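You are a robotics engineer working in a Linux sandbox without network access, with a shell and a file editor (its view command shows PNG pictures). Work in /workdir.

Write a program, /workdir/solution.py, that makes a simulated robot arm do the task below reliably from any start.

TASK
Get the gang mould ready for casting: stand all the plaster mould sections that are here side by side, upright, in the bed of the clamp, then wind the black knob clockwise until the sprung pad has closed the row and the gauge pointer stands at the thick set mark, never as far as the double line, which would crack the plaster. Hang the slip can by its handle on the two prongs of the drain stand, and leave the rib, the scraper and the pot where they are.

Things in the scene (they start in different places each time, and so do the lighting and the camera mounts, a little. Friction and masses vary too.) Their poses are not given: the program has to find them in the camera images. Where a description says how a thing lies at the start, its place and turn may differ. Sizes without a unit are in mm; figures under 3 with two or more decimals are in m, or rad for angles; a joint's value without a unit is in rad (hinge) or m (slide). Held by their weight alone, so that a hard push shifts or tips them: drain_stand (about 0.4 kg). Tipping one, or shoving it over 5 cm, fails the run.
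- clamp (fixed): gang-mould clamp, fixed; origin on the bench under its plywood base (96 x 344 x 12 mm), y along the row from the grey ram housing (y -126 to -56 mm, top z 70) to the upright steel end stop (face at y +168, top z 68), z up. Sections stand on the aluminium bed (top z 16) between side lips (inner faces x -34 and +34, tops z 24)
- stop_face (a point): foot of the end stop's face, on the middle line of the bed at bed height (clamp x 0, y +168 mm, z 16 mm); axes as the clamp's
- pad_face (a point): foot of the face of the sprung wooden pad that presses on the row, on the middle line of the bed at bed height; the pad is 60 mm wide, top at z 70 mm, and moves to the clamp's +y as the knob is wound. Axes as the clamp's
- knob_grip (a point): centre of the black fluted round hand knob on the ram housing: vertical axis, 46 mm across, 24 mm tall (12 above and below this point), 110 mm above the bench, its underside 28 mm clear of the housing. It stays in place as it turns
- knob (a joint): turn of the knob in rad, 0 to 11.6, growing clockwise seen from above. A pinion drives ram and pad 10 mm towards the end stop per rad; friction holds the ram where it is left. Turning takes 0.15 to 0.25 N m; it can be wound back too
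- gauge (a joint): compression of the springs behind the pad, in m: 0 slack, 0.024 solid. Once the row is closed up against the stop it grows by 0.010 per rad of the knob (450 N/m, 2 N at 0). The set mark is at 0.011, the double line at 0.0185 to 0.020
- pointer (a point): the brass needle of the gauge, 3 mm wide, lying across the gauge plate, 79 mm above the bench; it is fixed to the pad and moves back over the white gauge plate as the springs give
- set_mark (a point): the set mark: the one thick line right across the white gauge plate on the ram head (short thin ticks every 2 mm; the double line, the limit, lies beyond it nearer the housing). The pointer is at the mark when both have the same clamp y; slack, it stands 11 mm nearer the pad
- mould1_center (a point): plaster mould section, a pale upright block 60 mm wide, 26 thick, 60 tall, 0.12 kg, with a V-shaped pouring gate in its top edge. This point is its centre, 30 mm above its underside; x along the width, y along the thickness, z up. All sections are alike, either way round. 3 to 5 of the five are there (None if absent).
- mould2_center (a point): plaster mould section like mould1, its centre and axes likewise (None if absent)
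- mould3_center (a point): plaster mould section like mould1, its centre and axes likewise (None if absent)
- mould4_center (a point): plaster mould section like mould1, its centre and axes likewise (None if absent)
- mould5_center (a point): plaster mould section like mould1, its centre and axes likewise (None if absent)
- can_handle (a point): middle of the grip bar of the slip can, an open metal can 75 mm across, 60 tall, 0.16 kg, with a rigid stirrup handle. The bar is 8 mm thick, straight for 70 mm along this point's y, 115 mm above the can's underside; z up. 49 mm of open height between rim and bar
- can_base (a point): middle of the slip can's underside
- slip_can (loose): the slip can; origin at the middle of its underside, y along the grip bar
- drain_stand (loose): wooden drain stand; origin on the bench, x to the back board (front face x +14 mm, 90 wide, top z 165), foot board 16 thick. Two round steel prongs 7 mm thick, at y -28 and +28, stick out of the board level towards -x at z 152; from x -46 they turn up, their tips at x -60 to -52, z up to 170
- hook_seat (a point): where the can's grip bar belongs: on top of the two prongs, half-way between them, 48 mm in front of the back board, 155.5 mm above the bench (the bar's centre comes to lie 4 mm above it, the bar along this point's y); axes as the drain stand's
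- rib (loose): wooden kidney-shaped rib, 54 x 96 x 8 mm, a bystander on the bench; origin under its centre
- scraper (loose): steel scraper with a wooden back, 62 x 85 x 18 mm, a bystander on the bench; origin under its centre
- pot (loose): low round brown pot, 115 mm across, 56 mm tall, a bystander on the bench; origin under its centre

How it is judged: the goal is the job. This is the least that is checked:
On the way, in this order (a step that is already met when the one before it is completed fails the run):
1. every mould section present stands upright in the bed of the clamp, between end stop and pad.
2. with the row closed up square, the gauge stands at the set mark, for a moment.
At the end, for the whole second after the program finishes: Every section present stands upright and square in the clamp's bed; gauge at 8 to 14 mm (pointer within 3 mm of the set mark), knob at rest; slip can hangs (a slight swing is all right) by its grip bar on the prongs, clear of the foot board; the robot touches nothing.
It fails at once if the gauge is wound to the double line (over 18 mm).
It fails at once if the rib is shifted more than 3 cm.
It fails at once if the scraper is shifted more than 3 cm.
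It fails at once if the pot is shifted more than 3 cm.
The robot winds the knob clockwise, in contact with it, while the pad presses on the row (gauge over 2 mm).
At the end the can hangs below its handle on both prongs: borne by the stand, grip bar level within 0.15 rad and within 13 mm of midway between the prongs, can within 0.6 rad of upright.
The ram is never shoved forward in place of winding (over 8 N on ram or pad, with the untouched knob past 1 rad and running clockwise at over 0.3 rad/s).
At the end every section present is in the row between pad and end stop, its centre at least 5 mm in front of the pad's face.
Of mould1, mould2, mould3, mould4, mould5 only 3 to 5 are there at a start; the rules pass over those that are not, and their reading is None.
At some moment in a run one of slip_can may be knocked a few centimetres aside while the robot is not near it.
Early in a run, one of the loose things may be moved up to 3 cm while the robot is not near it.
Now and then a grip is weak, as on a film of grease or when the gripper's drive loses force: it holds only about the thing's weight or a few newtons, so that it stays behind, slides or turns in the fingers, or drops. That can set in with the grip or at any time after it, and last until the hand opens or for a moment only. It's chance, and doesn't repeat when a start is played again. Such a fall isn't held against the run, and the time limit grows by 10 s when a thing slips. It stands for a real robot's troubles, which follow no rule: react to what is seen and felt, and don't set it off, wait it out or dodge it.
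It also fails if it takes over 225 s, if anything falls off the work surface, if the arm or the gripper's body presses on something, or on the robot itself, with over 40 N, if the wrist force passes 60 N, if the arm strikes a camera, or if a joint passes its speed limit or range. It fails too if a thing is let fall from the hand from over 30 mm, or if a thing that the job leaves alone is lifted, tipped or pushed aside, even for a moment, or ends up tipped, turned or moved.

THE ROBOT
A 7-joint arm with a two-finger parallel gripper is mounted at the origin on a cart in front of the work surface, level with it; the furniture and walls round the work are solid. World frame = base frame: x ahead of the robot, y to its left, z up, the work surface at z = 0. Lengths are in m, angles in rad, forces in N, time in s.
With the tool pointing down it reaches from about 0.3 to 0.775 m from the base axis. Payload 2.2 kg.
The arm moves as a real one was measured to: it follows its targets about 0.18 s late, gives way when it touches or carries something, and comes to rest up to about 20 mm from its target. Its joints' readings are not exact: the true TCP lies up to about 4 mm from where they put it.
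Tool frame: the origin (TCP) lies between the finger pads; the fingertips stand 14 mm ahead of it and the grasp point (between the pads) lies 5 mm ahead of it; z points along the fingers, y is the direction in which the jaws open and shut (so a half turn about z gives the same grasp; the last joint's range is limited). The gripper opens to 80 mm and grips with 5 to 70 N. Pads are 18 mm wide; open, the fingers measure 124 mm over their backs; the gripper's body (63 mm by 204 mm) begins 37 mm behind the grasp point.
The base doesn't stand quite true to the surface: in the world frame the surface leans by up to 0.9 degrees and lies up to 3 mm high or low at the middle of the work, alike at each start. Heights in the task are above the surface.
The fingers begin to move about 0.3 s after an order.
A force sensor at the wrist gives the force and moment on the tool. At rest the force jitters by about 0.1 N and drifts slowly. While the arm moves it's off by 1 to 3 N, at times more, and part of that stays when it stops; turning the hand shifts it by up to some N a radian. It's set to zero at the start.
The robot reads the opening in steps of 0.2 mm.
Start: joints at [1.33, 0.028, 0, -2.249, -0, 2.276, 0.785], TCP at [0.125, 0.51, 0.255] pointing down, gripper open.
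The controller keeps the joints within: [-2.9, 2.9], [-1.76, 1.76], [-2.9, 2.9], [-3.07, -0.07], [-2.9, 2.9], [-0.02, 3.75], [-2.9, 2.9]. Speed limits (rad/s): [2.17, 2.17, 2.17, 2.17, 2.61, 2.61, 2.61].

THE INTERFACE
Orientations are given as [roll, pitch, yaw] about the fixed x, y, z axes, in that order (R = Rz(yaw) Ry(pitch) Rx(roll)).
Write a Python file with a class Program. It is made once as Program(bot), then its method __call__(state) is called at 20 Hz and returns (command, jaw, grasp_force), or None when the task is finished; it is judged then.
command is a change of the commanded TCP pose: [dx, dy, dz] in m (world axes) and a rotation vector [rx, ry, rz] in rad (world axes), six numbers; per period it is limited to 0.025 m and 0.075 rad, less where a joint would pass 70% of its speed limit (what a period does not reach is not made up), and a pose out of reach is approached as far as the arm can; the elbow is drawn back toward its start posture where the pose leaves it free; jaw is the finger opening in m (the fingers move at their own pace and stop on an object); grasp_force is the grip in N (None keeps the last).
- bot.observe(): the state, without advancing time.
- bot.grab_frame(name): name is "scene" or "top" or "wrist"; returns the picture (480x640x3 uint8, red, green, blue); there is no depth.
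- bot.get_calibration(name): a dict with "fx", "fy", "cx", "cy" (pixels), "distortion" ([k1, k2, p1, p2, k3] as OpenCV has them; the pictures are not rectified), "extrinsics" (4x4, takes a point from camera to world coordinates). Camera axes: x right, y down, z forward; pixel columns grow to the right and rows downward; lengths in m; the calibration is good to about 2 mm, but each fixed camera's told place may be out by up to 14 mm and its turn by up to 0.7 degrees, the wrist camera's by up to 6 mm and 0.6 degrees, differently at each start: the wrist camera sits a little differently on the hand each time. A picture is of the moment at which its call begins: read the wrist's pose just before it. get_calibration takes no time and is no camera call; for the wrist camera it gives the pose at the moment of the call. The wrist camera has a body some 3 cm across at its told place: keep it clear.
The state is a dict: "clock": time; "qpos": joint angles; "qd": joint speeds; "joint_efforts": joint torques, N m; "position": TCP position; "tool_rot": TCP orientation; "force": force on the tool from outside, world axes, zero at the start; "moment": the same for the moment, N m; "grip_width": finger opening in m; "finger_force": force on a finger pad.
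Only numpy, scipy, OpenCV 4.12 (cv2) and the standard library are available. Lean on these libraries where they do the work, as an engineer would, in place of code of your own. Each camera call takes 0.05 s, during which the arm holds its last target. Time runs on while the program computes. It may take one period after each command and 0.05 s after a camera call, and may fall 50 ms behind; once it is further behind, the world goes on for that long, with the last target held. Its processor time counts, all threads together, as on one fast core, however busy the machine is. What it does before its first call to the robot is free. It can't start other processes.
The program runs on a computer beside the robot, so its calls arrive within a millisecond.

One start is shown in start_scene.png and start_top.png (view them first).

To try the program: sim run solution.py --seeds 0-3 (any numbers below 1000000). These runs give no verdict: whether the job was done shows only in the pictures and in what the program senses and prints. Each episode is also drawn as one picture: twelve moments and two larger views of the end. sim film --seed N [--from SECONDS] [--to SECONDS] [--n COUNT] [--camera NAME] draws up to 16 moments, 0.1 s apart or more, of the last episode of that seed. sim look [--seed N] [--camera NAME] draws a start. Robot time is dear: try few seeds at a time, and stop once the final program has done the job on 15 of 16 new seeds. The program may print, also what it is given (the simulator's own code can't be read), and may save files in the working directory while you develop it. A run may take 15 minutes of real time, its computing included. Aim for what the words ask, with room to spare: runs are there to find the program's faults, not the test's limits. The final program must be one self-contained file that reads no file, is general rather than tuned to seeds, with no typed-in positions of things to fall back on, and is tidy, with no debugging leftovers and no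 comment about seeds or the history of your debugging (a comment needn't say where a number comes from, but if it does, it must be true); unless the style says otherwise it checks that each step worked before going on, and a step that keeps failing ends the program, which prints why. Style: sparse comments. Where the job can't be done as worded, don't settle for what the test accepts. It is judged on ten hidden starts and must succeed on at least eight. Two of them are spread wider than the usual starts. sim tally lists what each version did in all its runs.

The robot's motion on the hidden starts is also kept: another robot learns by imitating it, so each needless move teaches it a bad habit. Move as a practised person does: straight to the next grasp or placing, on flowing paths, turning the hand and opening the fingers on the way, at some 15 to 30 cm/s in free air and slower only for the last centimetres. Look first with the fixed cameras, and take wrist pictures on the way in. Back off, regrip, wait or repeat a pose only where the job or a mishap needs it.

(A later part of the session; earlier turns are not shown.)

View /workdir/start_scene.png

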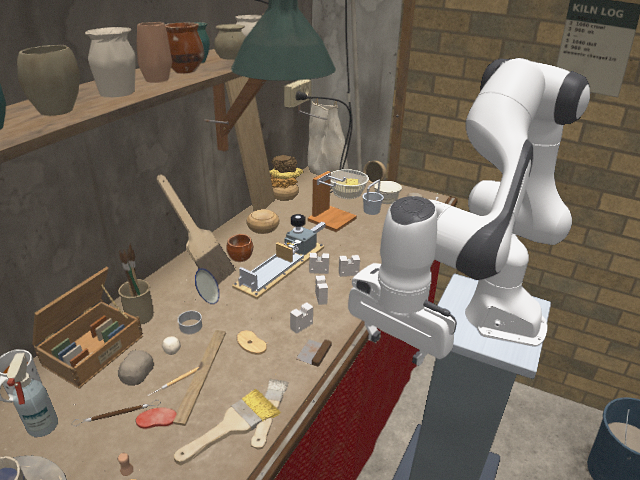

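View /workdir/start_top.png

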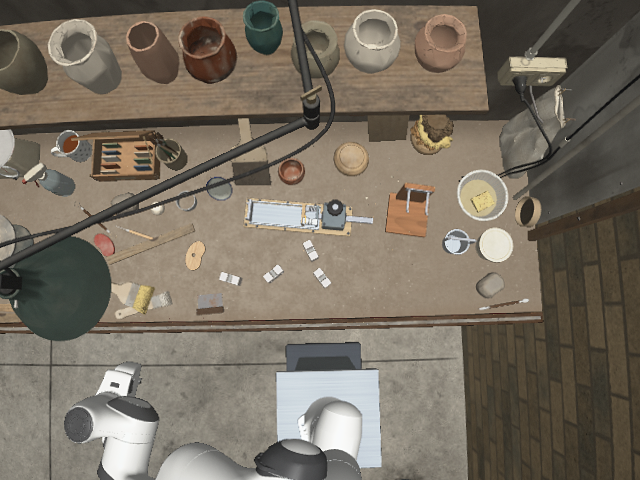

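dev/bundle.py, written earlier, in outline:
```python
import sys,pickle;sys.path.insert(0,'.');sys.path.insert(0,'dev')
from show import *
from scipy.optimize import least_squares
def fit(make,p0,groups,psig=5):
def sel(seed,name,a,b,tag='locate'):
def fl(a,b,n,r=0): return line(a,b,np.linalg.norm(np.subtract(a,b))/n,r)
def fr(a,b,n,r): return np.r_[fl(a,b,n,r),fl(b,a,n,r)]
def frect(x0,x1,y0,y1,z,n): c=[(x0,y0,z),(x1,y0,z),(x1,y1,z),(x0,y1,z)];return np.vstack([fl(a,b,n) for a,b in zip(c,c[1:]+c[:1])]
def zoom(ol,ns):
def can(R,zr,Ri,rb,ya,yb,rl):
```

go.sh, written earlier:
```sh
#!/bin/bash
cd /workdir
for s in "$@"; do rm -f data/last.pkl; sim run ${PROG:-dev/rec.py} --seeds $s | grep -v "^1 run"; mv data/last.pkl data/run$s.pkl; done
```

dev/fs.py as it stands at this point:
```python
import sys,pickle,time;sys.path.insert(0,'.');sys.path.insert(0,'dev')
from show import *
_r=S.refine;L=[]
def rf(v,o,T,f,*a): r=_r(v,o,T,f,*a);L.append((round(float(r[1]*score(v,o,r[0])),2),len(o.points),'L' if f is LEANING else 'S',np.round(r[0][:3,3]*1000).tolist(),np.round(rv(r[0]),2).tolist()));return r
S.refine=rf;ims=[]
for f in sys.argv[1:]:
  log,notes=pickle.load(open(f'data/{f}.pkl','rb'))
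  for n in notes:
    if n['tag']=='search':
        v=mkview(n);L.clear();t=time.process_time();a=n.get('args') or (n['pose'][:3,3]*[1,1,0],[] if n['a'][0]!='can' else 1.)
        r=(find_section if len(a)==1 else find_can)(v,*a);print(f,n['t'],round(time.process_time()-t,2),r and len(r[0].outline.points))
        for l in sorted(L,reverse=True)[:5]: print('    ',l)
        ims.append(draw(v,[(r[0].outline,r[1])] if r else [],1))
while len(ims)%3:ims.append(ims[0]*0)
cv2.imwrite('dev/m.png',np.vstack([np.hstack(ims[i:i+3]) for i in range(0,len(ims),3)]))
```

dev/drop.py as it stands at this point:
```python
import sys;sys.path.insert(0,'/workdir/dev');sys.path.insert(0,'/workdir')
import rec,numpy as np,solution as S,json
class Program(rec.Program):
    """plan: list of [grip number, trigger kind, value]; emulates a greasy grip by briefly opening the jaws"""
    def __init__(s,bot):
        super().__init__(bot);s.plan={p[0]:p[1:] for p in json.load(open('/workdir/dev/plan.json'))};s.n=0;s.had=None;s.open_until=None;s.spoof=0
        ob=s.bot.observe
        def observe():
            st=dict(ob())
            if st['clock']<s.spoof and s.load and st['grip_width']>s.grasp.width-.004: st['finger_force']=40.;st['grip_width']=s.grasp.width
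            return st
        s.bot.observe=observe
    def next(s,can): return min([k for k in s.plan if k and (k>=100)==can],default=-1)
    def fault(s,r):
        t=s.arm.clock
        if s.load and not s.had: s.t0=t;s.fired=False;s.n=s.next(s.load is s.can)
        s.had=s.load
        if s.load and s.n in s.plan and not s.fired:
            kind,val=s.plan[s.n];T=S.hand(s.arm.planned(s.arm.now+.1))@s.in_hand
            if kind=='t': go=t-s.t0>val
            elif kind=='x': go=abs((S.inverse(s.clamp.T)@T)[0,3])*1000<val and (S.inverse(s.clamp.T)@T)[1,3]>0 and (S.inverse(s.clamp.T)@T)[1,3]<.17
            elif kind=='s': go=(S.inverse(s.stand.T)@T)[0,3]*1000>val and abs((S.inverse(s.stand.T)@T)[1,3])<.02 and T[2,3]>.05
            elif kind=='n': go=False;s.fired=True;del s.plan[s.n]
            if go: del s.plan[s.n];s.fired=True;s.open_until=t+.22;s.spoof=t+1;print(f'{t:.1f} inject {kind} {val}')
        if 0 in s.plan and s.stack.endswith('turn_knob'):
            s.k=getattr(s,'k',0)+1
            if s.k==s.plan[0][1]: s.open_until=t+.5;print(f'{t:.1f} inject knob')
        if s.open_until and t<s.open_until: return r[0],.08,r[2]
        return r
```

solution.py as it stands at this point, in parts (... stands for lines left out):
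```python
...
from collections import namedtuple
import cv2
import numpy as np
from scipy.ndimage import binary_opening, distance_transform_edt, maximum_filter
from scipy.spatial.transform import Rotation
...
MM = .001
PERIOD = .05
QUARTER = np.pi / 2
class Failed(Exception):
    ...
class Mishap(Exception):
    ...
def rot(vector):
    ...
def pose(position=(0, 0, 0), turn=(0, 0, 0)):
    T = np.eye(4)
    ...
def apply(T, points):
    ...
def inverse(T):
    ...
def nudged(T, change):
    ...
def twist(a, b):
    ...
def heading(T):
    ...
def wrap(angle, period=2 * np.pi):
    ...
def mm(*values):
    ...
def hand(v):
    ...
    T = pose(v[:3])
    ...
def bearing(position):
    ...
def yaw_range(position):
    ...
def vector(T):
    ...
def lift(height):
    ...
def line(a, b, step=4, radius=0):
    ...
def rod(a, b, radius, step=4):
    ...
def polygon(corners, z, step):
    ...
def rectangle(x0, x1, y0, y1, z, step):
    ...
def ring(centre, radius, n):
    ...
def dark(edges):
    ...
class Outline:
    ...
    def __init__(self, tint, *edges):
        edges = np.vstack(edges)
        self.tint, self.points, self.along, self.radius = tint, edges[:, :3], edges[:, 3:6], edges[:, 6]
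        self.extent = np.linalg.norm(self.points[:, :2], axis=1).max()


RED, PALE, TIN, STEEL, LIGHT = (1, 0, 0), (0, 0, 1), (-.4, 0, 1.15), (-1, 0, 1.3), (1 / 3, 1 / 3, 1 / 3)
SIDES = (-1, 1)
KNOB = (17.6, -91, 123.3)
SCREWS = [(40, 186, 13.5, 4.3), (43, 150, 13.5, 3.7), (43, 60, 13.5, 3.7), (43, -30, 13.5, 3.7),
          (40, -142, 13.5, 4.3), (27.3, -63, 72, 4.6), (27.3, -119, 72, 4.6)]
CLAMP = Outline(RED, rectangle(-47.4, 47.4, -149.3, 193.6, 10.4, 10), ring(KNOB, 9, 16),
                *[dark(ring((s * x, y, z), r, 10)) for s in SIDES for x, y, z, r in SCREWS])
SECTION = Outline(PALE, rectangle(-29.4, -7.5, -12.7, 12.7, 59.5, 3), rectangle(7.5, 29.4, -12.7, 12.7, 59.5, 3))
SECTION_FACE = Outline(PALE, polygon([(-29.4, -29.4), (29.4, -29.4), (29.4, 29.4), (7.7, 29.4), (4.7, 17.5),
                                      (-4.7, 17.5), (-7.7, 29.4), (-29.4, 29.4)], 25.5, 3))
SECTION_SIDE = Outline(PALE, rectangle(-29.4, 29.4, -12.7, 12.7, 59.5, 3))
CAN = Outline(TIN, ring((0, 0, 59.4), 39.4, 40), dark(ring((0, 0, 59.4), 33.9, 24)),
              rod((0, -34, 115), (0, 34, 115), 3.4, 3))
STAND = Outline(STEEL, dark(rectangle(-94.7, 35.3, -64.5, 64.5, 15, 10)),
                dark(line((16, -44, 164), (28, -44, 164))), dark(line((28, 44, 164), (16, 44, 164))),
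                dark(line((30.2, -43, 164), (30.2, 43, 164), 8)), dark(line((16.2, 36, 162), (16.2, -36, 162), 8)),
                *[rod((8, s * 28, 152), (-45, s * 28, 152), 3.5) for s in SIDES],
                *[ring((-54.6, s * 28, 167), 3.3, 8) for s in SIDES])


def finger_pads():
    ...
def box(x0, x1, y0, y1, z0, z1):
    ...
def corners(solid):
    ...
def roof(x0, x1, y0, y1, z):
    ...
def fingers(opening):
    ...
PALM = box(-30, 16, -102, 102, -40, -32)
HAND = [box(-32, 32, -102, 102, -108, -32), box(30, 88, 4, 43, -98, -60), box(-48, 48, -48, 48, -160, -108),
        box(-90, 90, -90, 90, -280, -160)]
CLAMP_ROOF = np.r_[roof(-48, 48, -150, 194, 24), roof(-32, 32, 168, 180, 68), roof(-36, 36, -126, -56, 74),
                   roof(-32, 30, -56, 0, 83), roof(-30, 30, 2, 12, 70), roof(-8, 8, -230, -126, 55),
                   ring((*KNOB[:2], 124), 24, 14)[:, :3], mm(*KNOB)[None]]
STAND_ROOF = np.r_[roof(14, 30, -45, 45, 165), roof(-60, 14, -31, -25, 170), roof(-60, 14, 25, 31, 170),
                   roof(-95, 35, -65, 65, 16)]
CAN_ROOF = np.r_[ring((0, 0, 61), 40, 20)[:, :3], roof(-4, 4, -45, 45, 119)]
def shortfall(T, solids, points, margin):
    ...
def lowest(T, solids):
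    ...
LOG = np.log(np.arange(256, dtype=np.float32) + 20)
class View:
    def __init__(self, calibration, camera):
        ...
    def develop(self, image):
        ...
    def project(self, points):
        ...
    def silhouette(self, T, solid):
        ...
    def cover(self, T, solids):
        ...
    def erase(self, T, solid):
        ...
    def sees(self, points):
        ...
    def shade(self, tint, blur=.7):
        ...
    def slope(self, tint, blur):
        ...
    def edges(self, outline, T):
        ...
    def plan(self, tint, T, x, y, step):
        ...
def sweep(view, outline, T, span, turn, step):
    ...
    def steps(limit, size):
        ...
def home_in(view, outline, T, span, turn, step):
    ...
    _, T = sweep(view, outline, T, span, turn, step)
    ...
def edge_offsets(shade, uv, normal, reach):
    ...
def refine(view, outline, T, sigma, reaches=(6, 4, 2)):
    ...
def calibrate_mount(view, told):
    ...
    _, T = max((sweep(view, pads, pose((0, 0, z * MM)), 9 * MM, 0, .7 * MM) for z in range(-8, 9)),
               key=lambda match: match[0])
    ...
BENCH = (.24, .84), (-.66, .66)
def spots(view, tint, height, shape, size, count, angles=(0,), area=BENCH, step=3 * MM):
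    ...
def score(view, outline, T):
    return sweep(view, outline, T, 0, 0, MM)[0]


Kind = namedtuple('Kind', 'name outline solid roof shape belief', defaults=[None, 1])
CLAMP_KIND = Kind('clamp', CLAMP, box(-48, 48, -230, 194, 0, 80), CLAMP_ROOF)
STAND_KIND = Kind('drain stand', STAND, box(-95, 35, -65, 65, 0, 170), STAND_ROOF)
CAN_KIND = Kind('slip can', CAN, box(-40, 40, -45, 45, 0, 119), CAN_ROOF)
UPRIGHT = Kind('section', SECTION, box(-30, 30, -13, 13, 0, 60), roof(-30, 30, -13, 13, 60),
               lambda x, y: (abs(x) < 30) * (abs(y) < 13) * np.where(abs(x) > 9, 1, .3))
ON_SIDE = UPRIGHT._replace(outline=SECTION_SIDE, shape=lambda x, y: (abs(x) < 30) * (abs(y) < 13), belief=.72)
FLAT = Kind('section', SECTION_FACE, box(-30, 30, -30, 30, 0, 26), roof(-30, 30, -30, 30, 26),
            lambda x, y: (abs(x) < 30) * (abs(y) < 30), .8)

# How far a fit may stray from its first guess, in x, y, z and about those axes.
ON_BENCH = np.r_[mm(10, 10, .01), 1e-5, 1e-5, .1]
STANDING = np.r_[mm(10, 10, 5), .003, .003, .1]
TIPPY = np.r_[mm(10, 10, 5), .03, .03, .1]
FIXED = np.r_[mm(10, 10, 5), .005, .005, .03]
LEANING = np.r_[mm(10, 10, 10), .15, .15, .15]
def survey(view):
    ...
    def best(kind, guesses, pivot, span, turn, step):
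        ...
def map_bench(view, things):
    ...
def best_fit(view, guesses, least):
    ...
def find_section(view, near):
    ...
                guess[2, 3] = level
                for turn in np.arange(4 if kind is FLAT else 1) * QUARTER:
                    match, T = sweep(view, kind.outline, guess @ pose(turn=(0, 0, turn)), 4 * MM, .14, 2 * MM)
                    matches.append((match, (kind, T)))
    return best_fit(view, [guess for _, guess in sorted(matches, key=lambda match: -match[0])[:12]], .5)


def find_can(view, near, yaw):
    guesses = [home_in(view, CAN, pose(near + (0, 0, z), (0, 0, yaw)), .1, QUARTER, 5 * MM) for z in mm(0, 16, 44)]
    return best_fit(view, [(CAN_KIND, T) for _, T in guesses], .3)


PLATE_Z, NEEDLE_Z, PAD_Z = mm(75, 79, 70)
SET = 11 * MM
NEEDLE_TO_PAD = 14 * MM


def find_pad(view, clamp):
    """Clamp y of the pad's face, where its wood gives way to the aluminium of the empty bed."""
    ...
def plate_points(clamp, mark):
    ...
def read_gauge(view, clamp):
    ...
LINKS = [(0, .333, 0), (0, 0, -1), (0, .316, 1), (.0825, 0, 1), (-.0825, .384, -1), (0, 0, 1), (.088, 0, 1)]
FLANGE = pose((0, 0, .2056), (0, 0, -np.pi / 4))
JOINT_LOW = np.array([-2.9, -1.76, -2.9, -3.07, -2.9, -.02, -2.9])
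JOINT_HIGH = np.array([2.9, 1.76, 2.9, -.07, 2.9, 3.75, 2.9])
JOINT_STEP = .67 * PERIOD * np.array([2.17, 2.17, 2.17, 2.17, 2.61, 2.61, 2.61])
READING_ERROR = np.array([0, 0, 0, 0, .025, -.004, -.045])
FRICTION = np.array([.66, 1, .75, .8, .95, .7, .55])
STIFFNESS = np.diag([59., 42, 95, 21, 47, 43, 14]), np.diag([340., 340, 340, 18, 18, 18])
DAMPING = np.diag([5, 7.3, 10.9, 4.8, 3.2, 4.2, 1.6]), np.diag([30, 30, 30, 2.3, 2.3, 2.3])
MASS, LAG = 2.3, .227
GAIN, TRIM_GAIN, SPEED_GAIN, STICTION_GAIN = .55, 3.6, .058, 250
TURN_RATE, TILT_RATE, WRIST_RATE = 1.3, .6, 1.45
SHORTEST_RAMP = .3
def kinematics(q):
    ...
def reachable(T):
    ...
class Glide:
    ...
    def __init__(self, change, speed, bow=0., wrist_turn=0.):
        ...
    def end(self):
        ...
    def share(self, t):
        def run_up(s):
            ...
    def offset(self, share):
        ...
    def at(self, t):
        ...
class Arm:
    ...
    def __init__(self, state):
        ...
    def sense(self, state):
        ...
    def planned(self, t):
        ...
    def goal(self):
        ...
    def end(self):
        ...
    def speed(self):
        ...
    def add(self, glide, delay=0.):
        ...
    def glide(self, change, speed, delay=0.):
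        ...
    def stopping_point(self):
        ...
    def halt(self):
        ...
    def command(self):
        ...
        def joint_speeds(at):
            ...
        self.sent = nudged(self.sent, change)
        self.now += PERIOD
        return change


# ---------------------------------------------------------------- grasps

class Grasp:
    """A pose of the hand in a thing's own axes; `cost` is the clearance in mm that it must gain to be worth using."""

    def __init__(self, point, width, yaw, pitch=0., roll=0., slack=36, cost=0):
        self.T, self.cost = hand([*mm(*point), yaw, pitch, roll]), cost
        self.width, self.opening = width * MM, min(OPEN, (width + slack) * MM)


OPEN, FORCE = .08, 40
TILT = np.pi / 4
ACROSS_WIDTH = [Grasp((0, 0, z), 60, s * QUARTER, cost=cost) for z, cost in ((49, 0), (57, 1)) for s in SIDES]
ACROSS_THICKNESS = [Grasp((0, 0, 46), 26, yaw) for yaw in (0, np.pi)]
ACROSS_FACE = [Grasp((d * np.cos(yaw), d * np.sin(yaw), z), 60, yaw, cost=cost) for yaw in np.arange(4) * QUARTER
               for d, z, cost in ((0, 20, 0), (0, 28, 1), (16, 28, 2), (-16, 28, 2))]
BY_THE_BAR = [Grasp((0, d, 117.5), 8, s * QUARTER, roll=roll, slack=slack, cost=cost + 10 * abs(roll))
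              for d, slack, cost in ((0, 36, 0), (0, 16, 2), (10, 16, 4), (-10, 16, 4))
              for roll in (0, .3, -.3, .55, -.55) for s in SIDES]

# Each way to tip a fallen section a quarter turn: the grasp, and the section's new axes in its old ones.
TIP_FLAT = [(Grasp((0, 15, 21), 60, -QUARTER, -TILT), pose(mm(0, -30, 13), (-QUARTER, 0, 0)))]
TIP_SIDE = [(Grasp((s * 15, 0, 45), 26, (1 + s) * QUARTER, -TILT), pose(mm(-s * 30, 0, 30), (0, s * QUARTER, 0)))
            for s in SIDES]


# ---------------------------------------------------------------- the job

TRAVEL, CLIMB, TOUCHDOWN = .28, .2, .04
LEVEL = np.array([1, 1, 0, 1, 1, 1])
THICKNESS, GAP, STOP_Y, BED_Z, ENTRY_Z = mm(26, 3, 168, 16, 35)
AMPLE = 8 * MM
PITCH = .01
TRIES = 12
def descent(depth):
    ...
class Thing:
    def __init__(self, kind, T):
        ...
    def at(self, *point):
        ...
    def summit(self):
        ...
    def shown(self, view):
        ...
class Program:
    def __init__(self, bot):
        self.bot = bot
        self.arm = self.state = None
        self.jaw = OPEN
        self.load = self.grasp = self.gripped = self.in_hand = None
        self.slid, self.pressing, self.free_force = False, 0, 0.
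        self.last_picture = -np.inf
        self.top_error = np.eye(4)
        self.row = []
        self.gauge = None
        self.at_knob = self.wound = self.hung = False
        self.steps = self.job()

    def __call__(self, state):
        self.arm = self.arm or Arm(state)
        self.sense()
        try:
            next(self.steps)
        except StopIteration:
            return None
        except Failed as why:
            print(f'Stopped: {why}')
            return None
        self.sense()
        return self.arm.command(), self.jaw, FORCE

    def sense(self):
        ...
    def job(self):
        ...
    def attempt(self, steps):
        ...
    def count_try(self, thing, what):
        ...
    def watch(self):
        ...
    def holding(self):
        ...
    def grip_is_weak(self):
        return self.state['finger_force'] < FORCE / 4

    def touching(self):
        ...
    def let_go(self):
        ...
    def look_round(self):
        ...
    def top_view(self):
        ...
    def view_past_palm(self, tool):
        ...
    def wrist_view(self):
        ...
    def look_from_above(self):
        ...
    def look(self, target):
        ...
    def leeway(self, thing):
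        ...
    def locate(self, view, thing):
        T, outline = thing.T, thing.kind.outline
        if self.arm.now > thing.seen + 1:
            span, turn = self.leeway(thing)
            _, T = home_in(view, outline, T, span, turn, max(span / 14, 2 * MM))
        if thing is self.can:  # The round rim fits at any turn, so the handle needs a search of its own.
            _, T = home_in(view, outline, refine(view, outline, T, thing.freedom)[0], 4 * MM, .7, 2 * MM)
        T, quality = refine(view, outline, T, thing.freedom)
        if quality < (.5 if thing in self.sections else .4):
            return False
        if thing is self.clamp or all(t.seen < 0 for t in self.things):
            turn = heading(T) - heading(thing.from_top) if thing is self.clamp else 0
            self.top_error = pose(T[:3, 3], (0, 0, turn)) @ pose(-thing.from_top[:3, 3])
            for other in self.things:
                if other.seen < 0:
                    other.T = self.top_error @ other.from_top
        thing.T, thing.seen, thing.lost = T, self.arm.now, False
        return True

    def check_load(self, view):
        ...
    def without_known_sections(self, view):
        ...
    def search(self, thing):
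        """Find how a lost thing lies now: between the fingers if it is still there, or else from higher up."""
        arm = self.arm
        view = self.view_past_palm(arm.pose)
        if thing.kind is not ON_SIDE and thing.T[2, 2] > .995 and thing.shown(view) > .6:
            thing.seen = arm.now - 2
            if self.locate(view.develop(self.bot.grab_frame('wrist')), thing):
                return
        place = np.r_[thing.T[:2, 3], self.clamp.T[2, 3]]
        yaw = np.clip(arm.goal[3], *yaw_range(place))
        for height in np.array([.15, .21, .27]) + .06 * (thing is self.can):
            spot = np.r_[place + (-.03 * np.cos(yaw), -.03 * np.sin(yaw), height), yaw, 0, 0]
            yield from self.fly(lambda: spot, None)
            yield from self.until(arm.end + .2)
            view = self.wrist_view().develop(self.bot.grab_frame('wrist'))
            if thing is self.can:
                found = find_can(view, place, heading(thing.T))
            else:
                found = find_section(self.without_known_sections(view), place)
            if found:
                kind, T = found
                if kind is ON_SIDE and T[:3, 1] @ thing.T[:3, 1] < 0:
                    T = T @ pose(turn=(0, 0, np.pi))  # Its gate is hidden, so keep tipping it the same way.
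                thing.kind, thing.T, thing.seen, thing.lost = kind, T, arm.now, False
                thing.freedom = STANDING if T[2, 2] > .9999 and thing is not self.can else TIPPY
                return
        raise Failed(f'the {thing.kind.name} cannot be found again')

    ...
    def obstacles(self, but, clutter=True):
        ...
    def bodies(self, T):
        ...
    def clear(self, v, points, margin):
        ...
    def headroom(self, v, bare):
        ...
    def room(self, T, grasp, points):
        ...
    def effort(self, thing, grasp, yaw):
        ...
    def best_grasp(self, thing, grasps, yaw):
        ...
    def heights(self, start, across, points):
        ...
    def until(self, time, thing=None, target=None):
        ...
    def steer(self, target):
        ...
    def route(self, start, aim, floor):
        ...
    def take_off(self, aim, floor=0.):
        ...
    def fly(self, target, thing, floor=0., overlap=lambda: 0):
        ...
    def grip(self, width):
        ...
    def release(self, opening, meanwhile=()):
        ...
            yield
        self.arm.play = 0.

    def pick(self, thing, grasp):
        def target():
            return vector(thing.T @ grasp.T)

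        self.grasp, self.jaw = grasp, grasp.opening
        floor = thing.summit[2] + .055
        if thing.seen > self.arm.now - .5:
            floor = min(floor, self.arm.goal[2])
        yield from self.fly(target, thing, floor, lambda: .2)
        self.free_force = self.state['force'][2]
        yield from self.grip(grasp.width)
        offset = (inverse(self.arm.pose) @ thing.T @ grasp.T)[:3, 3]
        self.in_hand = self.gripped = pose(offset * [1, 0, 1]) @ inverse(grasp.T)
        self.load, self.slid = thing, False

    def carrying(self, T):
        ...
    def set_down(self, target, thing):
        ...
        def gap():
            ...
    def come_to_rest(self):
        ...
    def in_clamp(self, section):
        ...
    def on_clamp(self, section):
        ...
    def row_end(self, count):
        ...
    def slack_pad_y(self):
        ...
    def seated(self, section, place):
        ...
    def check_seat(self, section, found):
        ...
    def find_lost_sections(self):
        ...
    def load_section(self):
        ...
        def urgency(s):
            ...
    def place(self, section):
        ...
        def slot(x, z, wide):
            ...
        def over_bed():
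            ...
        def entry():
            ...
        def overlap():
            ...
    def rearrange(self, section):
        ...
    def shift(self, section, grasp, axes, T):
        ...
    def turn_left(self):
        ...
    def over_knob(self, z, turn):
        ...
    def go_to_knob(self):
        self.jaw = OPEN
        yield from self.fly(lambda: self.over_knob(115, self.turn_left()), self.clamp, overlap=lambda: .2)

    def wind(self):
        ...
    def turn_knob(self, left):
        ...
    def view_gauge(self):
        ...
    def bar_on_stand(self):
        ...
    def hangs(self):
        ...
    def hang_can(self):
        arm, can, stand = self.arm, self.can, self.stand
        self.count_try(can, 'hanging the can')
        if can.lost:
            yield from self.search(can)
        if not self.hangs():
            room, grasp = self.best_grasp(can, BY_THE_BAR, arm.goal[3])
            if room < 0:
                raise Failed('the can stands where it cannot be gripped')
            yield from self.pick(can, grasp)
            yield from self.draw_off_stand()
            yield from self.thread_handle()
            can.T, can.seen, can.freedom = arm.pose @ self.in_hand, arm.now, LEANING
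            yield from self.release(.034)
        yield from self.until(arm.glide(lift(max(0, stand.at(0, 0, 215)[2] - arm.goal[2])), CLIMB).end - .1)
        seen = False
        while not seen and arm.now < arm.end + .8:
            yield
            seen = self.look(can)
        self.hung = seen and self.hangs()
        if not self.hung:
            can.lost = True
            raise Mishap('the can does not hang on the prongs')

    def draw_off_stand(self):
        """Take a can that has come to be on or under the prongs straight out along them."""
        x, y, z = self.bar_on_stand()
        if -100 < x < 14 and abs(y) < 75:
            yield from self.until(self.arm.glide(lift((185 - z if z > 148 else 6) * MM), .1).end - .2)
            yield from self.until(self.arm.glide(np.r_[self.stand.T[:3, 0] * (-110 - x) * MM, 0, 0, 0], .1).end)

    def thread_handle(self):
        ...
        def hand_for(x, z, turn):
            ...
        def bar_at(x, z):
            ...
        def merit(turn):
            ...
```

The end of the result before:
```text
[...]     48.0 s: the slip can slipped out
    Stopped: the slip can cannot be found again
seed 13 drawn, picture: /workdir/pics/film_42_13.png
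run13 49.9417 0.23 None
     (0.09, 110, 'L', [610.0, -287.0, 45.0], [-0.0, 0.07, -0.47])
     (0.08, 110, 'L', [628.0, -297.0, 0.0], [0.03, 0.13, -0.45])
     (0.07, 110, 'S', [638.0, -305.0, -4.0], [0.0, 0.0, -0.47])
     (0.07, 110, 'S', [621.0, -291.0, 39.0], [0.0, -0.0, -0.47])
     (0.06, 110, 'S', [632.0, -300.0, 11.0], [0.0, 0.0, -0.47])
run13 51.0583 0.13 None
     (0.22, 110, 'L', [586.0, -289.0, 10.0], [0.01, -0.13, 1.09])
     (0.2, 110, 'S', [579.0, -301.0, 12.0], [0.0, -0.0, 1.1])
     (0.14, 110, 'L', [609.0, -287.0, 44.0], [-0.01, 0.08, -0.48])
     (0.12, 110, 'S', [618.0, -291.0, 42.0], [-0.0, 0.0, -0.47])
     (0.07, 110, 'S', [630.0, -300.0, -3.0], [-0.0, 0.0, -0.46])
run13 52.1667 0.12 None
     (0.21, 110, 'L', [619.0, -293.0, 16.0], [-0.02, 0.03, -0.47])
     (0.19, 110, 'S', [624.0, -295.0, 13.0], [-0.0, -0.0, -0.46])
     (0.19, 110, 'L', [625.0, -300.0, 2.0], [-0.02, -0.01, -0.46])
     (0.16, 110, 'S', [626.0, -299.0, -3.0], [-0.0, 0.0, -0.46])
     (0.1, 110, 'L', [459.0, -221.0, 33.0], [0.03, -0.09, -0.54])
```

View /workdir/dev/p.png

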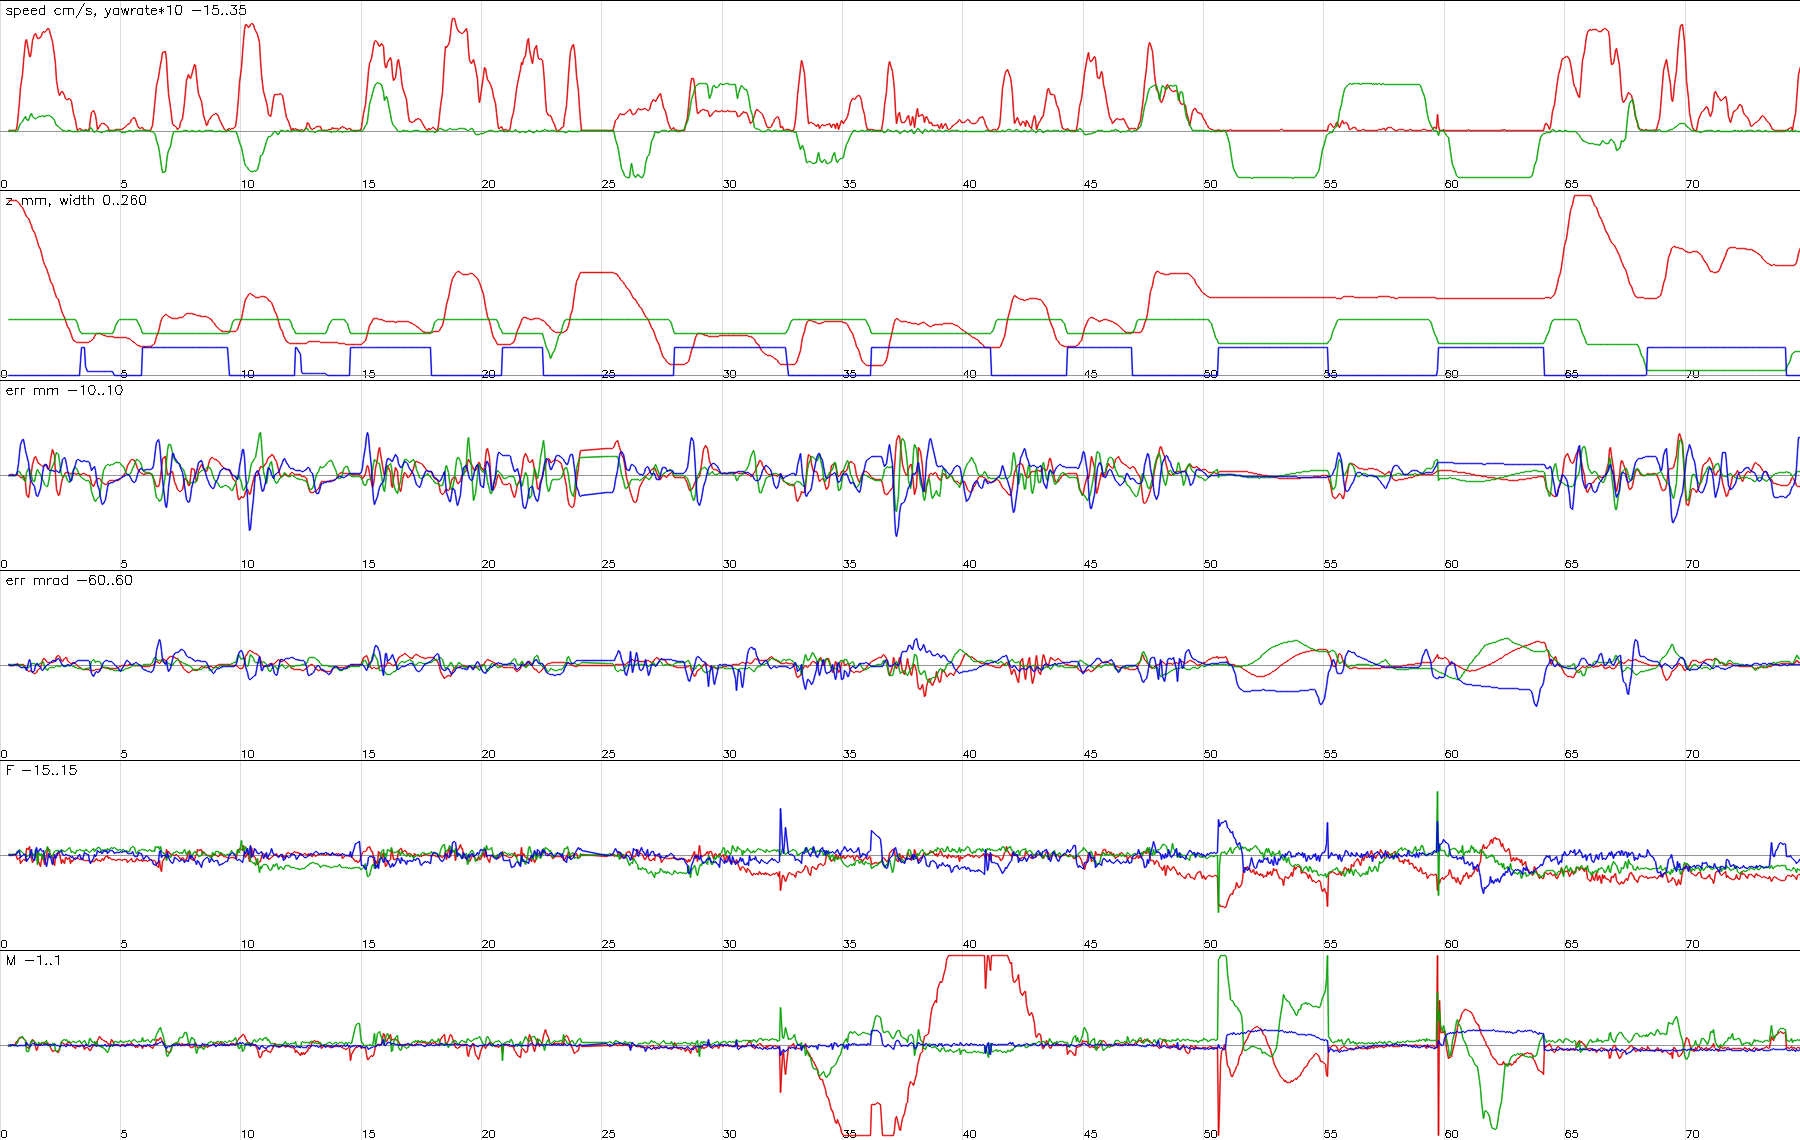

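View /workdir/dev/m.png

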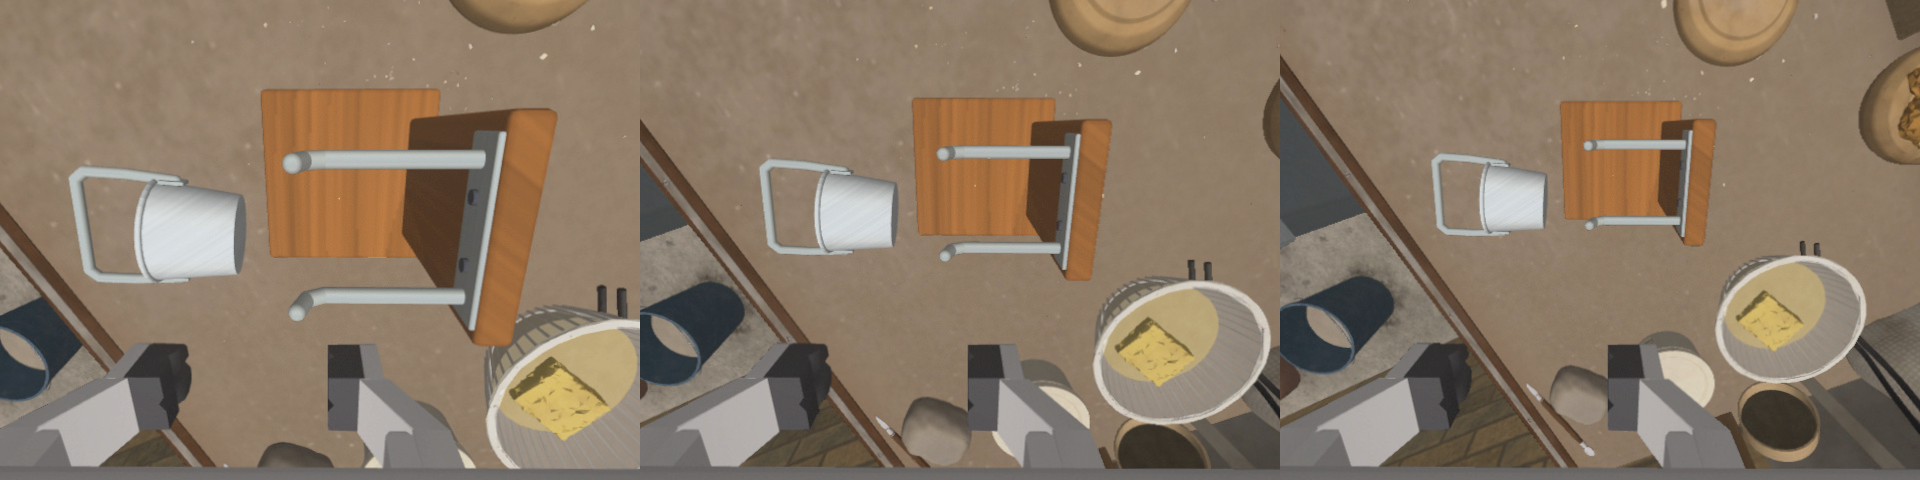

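```bash
cd /workdir && cat > dev/ly.py <<'E'
import sys,time;sys.path.insert(0,'dev')
from bundle import *
def lying(z0,sl,r0,r1,yl,xb):
    a=sl/100;T=pose(mm(0,0,z0),(0,QUARTER-a,0))@pose(mm(0,0,-30))
    zs=np.linspace(4,52,9);cone=[rod((0,0,z-1),(0,0,z+1),r0+(r1-r0)*z/60)[[0,2]] for z in zs]
    e=np.vstack(cone+[fr((0,-34,xb),(0,34,xb),12,3.6)]+[fr((0,s*yl,70),(0,s*yl,102),6,3.6) for s in SIDES]+[ring((0,0,60),39.4,32)[11:22],dark(ring((0,0,0),r0,32))[11:22]])
    return Outline(TIN,np.c_[apply(T,e[:,:3]),e[:,3:6]@T[:3,:3].T,e[:,6]])
ns=[n for n in pickle.load(open('data/run13.pkl','rb'))[1] if n['tag']=='search']
o=lying(36,10,31,37,41,115)
for n in ns:
    v=mkview(n);near=n['args'][0];area=[(c-.16,c+.16) for c in near[:2]];t=time.process_time()
    r=[home_in(v,o,nudged(T,lift(near[2])),15*MM,np.pi,5*MM) for T in spots(v,STEEL,near[2]+.055,lambda x,y:np.hypot(x,y)<34,50,3,area=area)]
    print([round(float(x[0]),2) for x in r],near,time.process_time()-t);T=max(r,key=lambda m:m[0])[1];T,q=refine(v,o,T,ON_BENCH,(10,7,5,3,2));n['a'][1]=T;print(T[:3,3]*1000,heading(T),q,score(v,o,T))
o=fit(lying,dict(z0=36,sl=10,r0=31,r1=37,yl=41,xb=115),[ns],psig=3);cv2.imwrite('dev/m.png',zoom(o,ns))
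E
python3 dev/ly.py
```

View /workdir/dev/m.png

```text
[0.62, 0.22, 0.23] [ 0.55 -0.25 -0.  ] 0.053852791000000066
[ 469.31 -245.38   -4.88] 2.583455328559686 0.75 0.5876836
[0.63, 0.32, 0.28] [ 0.55 -0.25 -0.  ] 0.050144737999999967
[ 469.59 -245.08   -4.88] 2.585184977332685 0.8522727272727273 0.62268186
[0.63, 0.33, 0.32] [ 0.55 -0.25 -0.  ] 0.04859980899999994
[ 469.8  -244.72   -4.88] 2.5880132029882796 0.8295454545454546 0.6106522
{'z0': 36.0, 'sl': 8.54, 'r0': 30.15, 'r1': 38.63, 'yl': 41.37, 'xb': 117.13} inl 0.93 med 0.26
[ 469.27 -245.6    -7.25] [  -4.51    1.18 2587.38]
```

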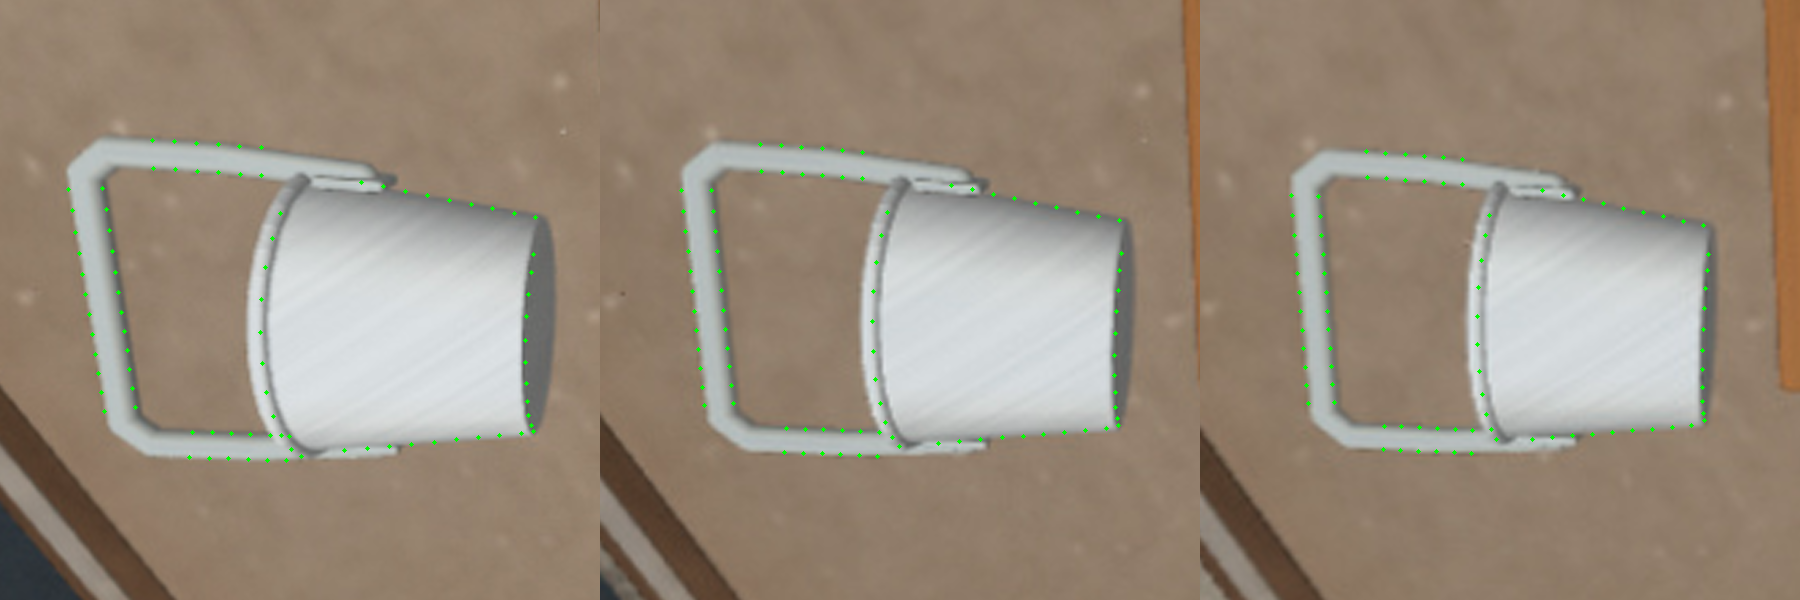

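```bash
cd /workdir && python3 - <<'E'
exec(open('dev/ed.py').read())
rep("STAND = Outline(",'''CAN_SIDE = Outline(TIN, *[rod((x - 2, 0, 34.2 + .14 * x), (x + 2, 0, 34.8 + .14 * x), 34.4 + .14 * x) for x in (-23, -11, 1, 13)],
                   line((26, -16, 76), (26, 16, 76)), line((-34, 12, 59), (-34, -12, 59)),
                   rod((84, -34, 46), (84, 34, 46), 3.6, 6), *[rod((38, s * 41, 40), (72, s * 41, 45), 3.6, 6) for s in SIDES])
STAND = Outline(''')
rep("UPRIGHT = Kind(","""FALLEN_CAN = Kind('slip can', CAN_SIDE, box(-35, 88, -45, 45, 0, 78),
                  np.r_[roof(-35, 28, -25, 25, 78), roof(80, 88, -45, 45, 50)])
UPRIGHT = Kind(""")
between("def find_can(","PLATE_Z, NEEDLE_Z",'''def find_can(view, near):
    """The can standing, hanging or lying on its side."""
    area = [(c - .22, c + .22) for c in near[:2]]
    guesses = []
    for blob in spots(view, STEEL, near[2] + .06, lambda x, y: np.hypot(x, y) < 36, 52, 4, area=area):
        T = nudged(blob, lift(near[2]))
        guesses.append((FALLEN_CAN, home_in(view, CAN_SIDE, T, 15 * MM, np.pi, 5 * MM)[1]))
    for z in mm(0, 16, 44):
        guesses.append((CAN_KIND, home_in(view, CAN, pose(near + (0, 0, z)), .1, QUARTER, 5 * MM)[1]))
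    return best_fit(view, guesses, .3)


''')
rep("find_can(view, place, heading(thing.T))","find_can(view, place)")
rep("slack=36, cost=0):\n        self.T, self.cost = hand([*mm(*point), yaw, pitch, roll]), cost","slack=36, cost=0, force=FORCE):\n        self.T, self.cost, self.force = hand([*mm(*point), yaw, pitch, roll]), cost, force")
rep("OPEN, FORCE = .08, 40\nTILT = np.pi / 4\n","")
rep("class Grasp:","OPEN, FORCE = .08, 40\nTILT = np.pi / 4\n\n\nclass Grasp:")
rep("\n# Each way to tip","LOOSE_BY_THE_BAR = [Grasp((84, 0, 48), 8, s * QUARTER, roll=-.3 * s, force=5) for s in SIDES]\n\n# Each way to tip")
rep("        self.jaw = OPEN\n        self.load","        self.jaw, self.force = OPEN, FORCE\n        self.load")
rep("return self.arm.command(), self.jaw, FORCE","return self.arm.command(), self.jaw, self.force")
rep("self.state['finger_force'] < FORCE / 4","self.state['finger_force'] < self.force / 4")
rep("self.grasp, self.jaw = grasp, grasp.opening","self.grasp, self.jaw, self.force = grasp, grasp.opening, grasp.force")
rep("        self.jaw = OPEN\n        yield from self.fly(lambda: self.over_knob","        self.jaw, self.force = OPEN, FORCE\n        yield from self.fly(lambda: self.over_knob")
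rep("        if thing is self.can:  # The round","        if thing.kind is CAN_KIND:  # The round")
rep('''        if not self.hangs():
            room, grasp = self.best_grasp(can, BY_THE_BAR, arm.goal[3])
            if room < 0:
                raise Failed('the can stands where it cannot be gripped')
            yield from self.pick(can, grasp)
''','''        if not self.hangs():
            room, grasp = self.best_grasp(can, LOOSE_BY_THE_BAR if can.kind is FALLEN_CAN else BY_THE_BAR, arm.goal[3])
            if room < 0:
                raise Failed('the can is where it cannot be gripped')
            yield from self.pick(can, grasp)
            if can.kind is FALLEN_CAN:
                yield from self.stand_can_up()
                return
''')
rep('''    def draw_off_stand(self):''','''    def stand_can_up(self):
        """Lift the fallen can by its loosely held bar so that it swings upright, and set it down."""
        arm, can, self.load = self.arm, self.can, None
        level, points = Grasp((0, 0, 119), 8, heading(self.grasp.T)), self.obstacles(can, clutter=False)
        x = next((x for x in (10, 25, 40) if self.room(can.T @ pose(mm(x, 0, 0)) @ level.T, level, points) > 0), 55)
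        for place, speed in ((mm(x + 28, 0, 10), .08), (mm(x, 0, 0), TOUCHDOWN)):
            yield from self.until(arm.glide(vector(can.T @ pose(place) @ level.T) - arm.goal, speed).end - .1)
        can.kind, can.T, can.lost = CAN_KIND, can.T @ pose(mm(x, 0, 0)), True
        yield from self.release(level.opening)
        yield from self.until(arm.now + .4)

    def draw_off_stand(self):''')
save()
r=open('dev/fs.py').read().replace("(find_section if len(a)==1 else find_can)(v,*a)","(find_can if 'hang' in min(log,key=lambda l:abs(l['st']['clock']-n['t']))['stack'] or n is notes[-1] else find_section)(v,a[0])")
open('dev/fs.py','w').write(r)
r=open('dev/drop.py').read().replace("if s.load and not s.had:","if s.load and not s.had and s.force>10:")
open('dev/drop.py','w').write(r)
E
python3 -c "
from solution import *
for g in LOOSE_BY_THE_BAR: print(apply(g.T,mm(0,0,-100))*1000)"; python3 dev/fs.py run13
```

```text
[ 5.44479793e+01 -1.80953938e-15  1.43533649e+02]
[5.44479793e+01 1.80953938e-15 1.43533649e+02]
run13 49.9417 0.3 76
     (0.82, 76, 'L', [470.0, -246.0, -4.0], [-0.0, 0.05, 2.58])
     (0.46, 76, 'S', [468.0, -246.0, -6.0], [-0.0, 0.0, 2.57])
     (0.1, 110, 'L', [634.0, -301.0, -12.0], [0.01, 0.09, -0.45])
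     (0.09, 110, 'L', [610.0, -289.0, 44.0], [-0.02, 0.07, -0.49])
     (0.08, 110, 'L', [626.0, -295.0, 5.0], [0.03, 0.13, -0.46])
run13 51.0583 0.22 76
     (0.83, 76, 'L', [470.0, -245.0, -3.0], [-0.01, 0.05, 2.58])
     (0.55, 76, 'S', [468.0, -245.0, -7.0], [-0.0, 0.0, 2.58])
     (0.22, 110, 'L', [586.0, -287.0, 10.0], [0.03, -0.14, 1.08])
     (0.2, 110, 'S', [579.0, -301.0, 12.0], [-0.0, -0.0, 1.1])
     (0.14, 110, 'L', [609.0, -287.0, 44.0], [-0.01, 0.08, -0.48])
run13 52.1667 0.2 76
     (0.85, 76, 'L', [470.0, -245.0, -4.0], [-0.01, 0.04, 2.59])
     (0.62, 76, 'S', [468.0, -245.0, -7.0], [-0.0, 0.0, 2.58])
     (0.21, 110, 'S', [624.0, -295.0, 13.0], [-0.0, -0.0, -0.46])
     (0.2, 110, 'L', [620.0, -294.0, 16.0], [-0.02, 0.03, -0.47])
     (0.2, 110, 'L', [602.0, -237.0, -1.0], [-0.01, -0.03, 1.11])
```

```bash
cd /workdir && python3 - <<'E'
exec(open('dev/ed.py').read())
between("CAN_SIDE = ","STAND = Outline",'''CAN_SIDE = Outline(TIN, line((28, -16, 75), (28, 16, 75)), line((-33, 12, 61), (-33, -12, 61)),
                   *[rod((x - 2, 0, 35 + .09 * x), (x + 2, 0, 35 + .09 * x), 34.4 + .14 * x) for x in range(-23, 14, 12)],
                   rod((85, -34, 43), (85, 34, 43), 3.6, 6),
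                   *[rod((38, s * 41, 38), (72, s * 41, 41), 3.6, 6) for s in SIDES])
''')
rep("Grasp((84, 0, 48), 8, s * QUARTER, roll=-.3 * s","Grasp((85, 0, 44), 8, s * QUARTER, roll=.3 * s")
save()
E
python3 dev/fs.py run13 | grep -A2 run;  PROG=dev/drop.py dev/go.sh 13;  python3 dev/fs.py run13 | grep -A1 run
```

View /workdir/dev/m.png

```text
run13 49.9417 0.3 76
     (0.81, 76, 'L', [469.0, -246.0, -4.0], [0.01, 0.02, 2.59])
     (0.76, 76, 'S', [467.0, -245.0, -6.0], [0.0, 0.0, 2.59])
--
run13 51.0583 0.21 76
     (0.84, 76, 'L', [469.0, -245.0, -4.0], [0.01, 0.02, 2.59])
     (0.83, 76, 'S', [468.0, -245.0, -6.0], [0.0, 0.0, 2.59])
--
run13 52.1667 0.2 76
     (0.85, 76, 'S', [468.0, -245.0, -6.0], [0.0, 0.0, 2.59])
     (0.84, 76, 'L', [469.0, -245.0, -5.0], [0.01, 0.01, 2.59])
seed 13: ran (86.92 s, 1.27 s of it while the program computed)
  peaks (forces smoothed over 0.04 s; joint_speed as a share of its limit): {'wrist_N': 7.91, 'joint_speed': 0.69}
  printed:
    18.8 s: the grip on the section is weak
    47.5 inject s -110
    48.4 s: the slip can slipped out
    59.5 inject s -150
    60.5 s: the slip can slipped out
    67.0 inject s -79
    68.0 s: the slip can slipped out
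    73.3 s: the hand is held up
    Done: 3 sections clamped, gauge at 11.2 mm, can hung
seed 13 drawn, picture: /workdir/pics/film_43_13.png
run13 50.325 0.26 76
     (0.82, 76, 'L', [470.0, -240.0, -4.0], [0.0, 0.02, 2.46])
--
run13 62.65 0.25 110
     (0.48, 110, 'L', [496.0, -215.0, -0.0], [0.01, -0.01, -0.44])
--
run13 70.75 0.25 76
     (0.56, 76, 'L', [453.0, -196.0, -4.0], [-0.01, 0.01, 2.76])
```

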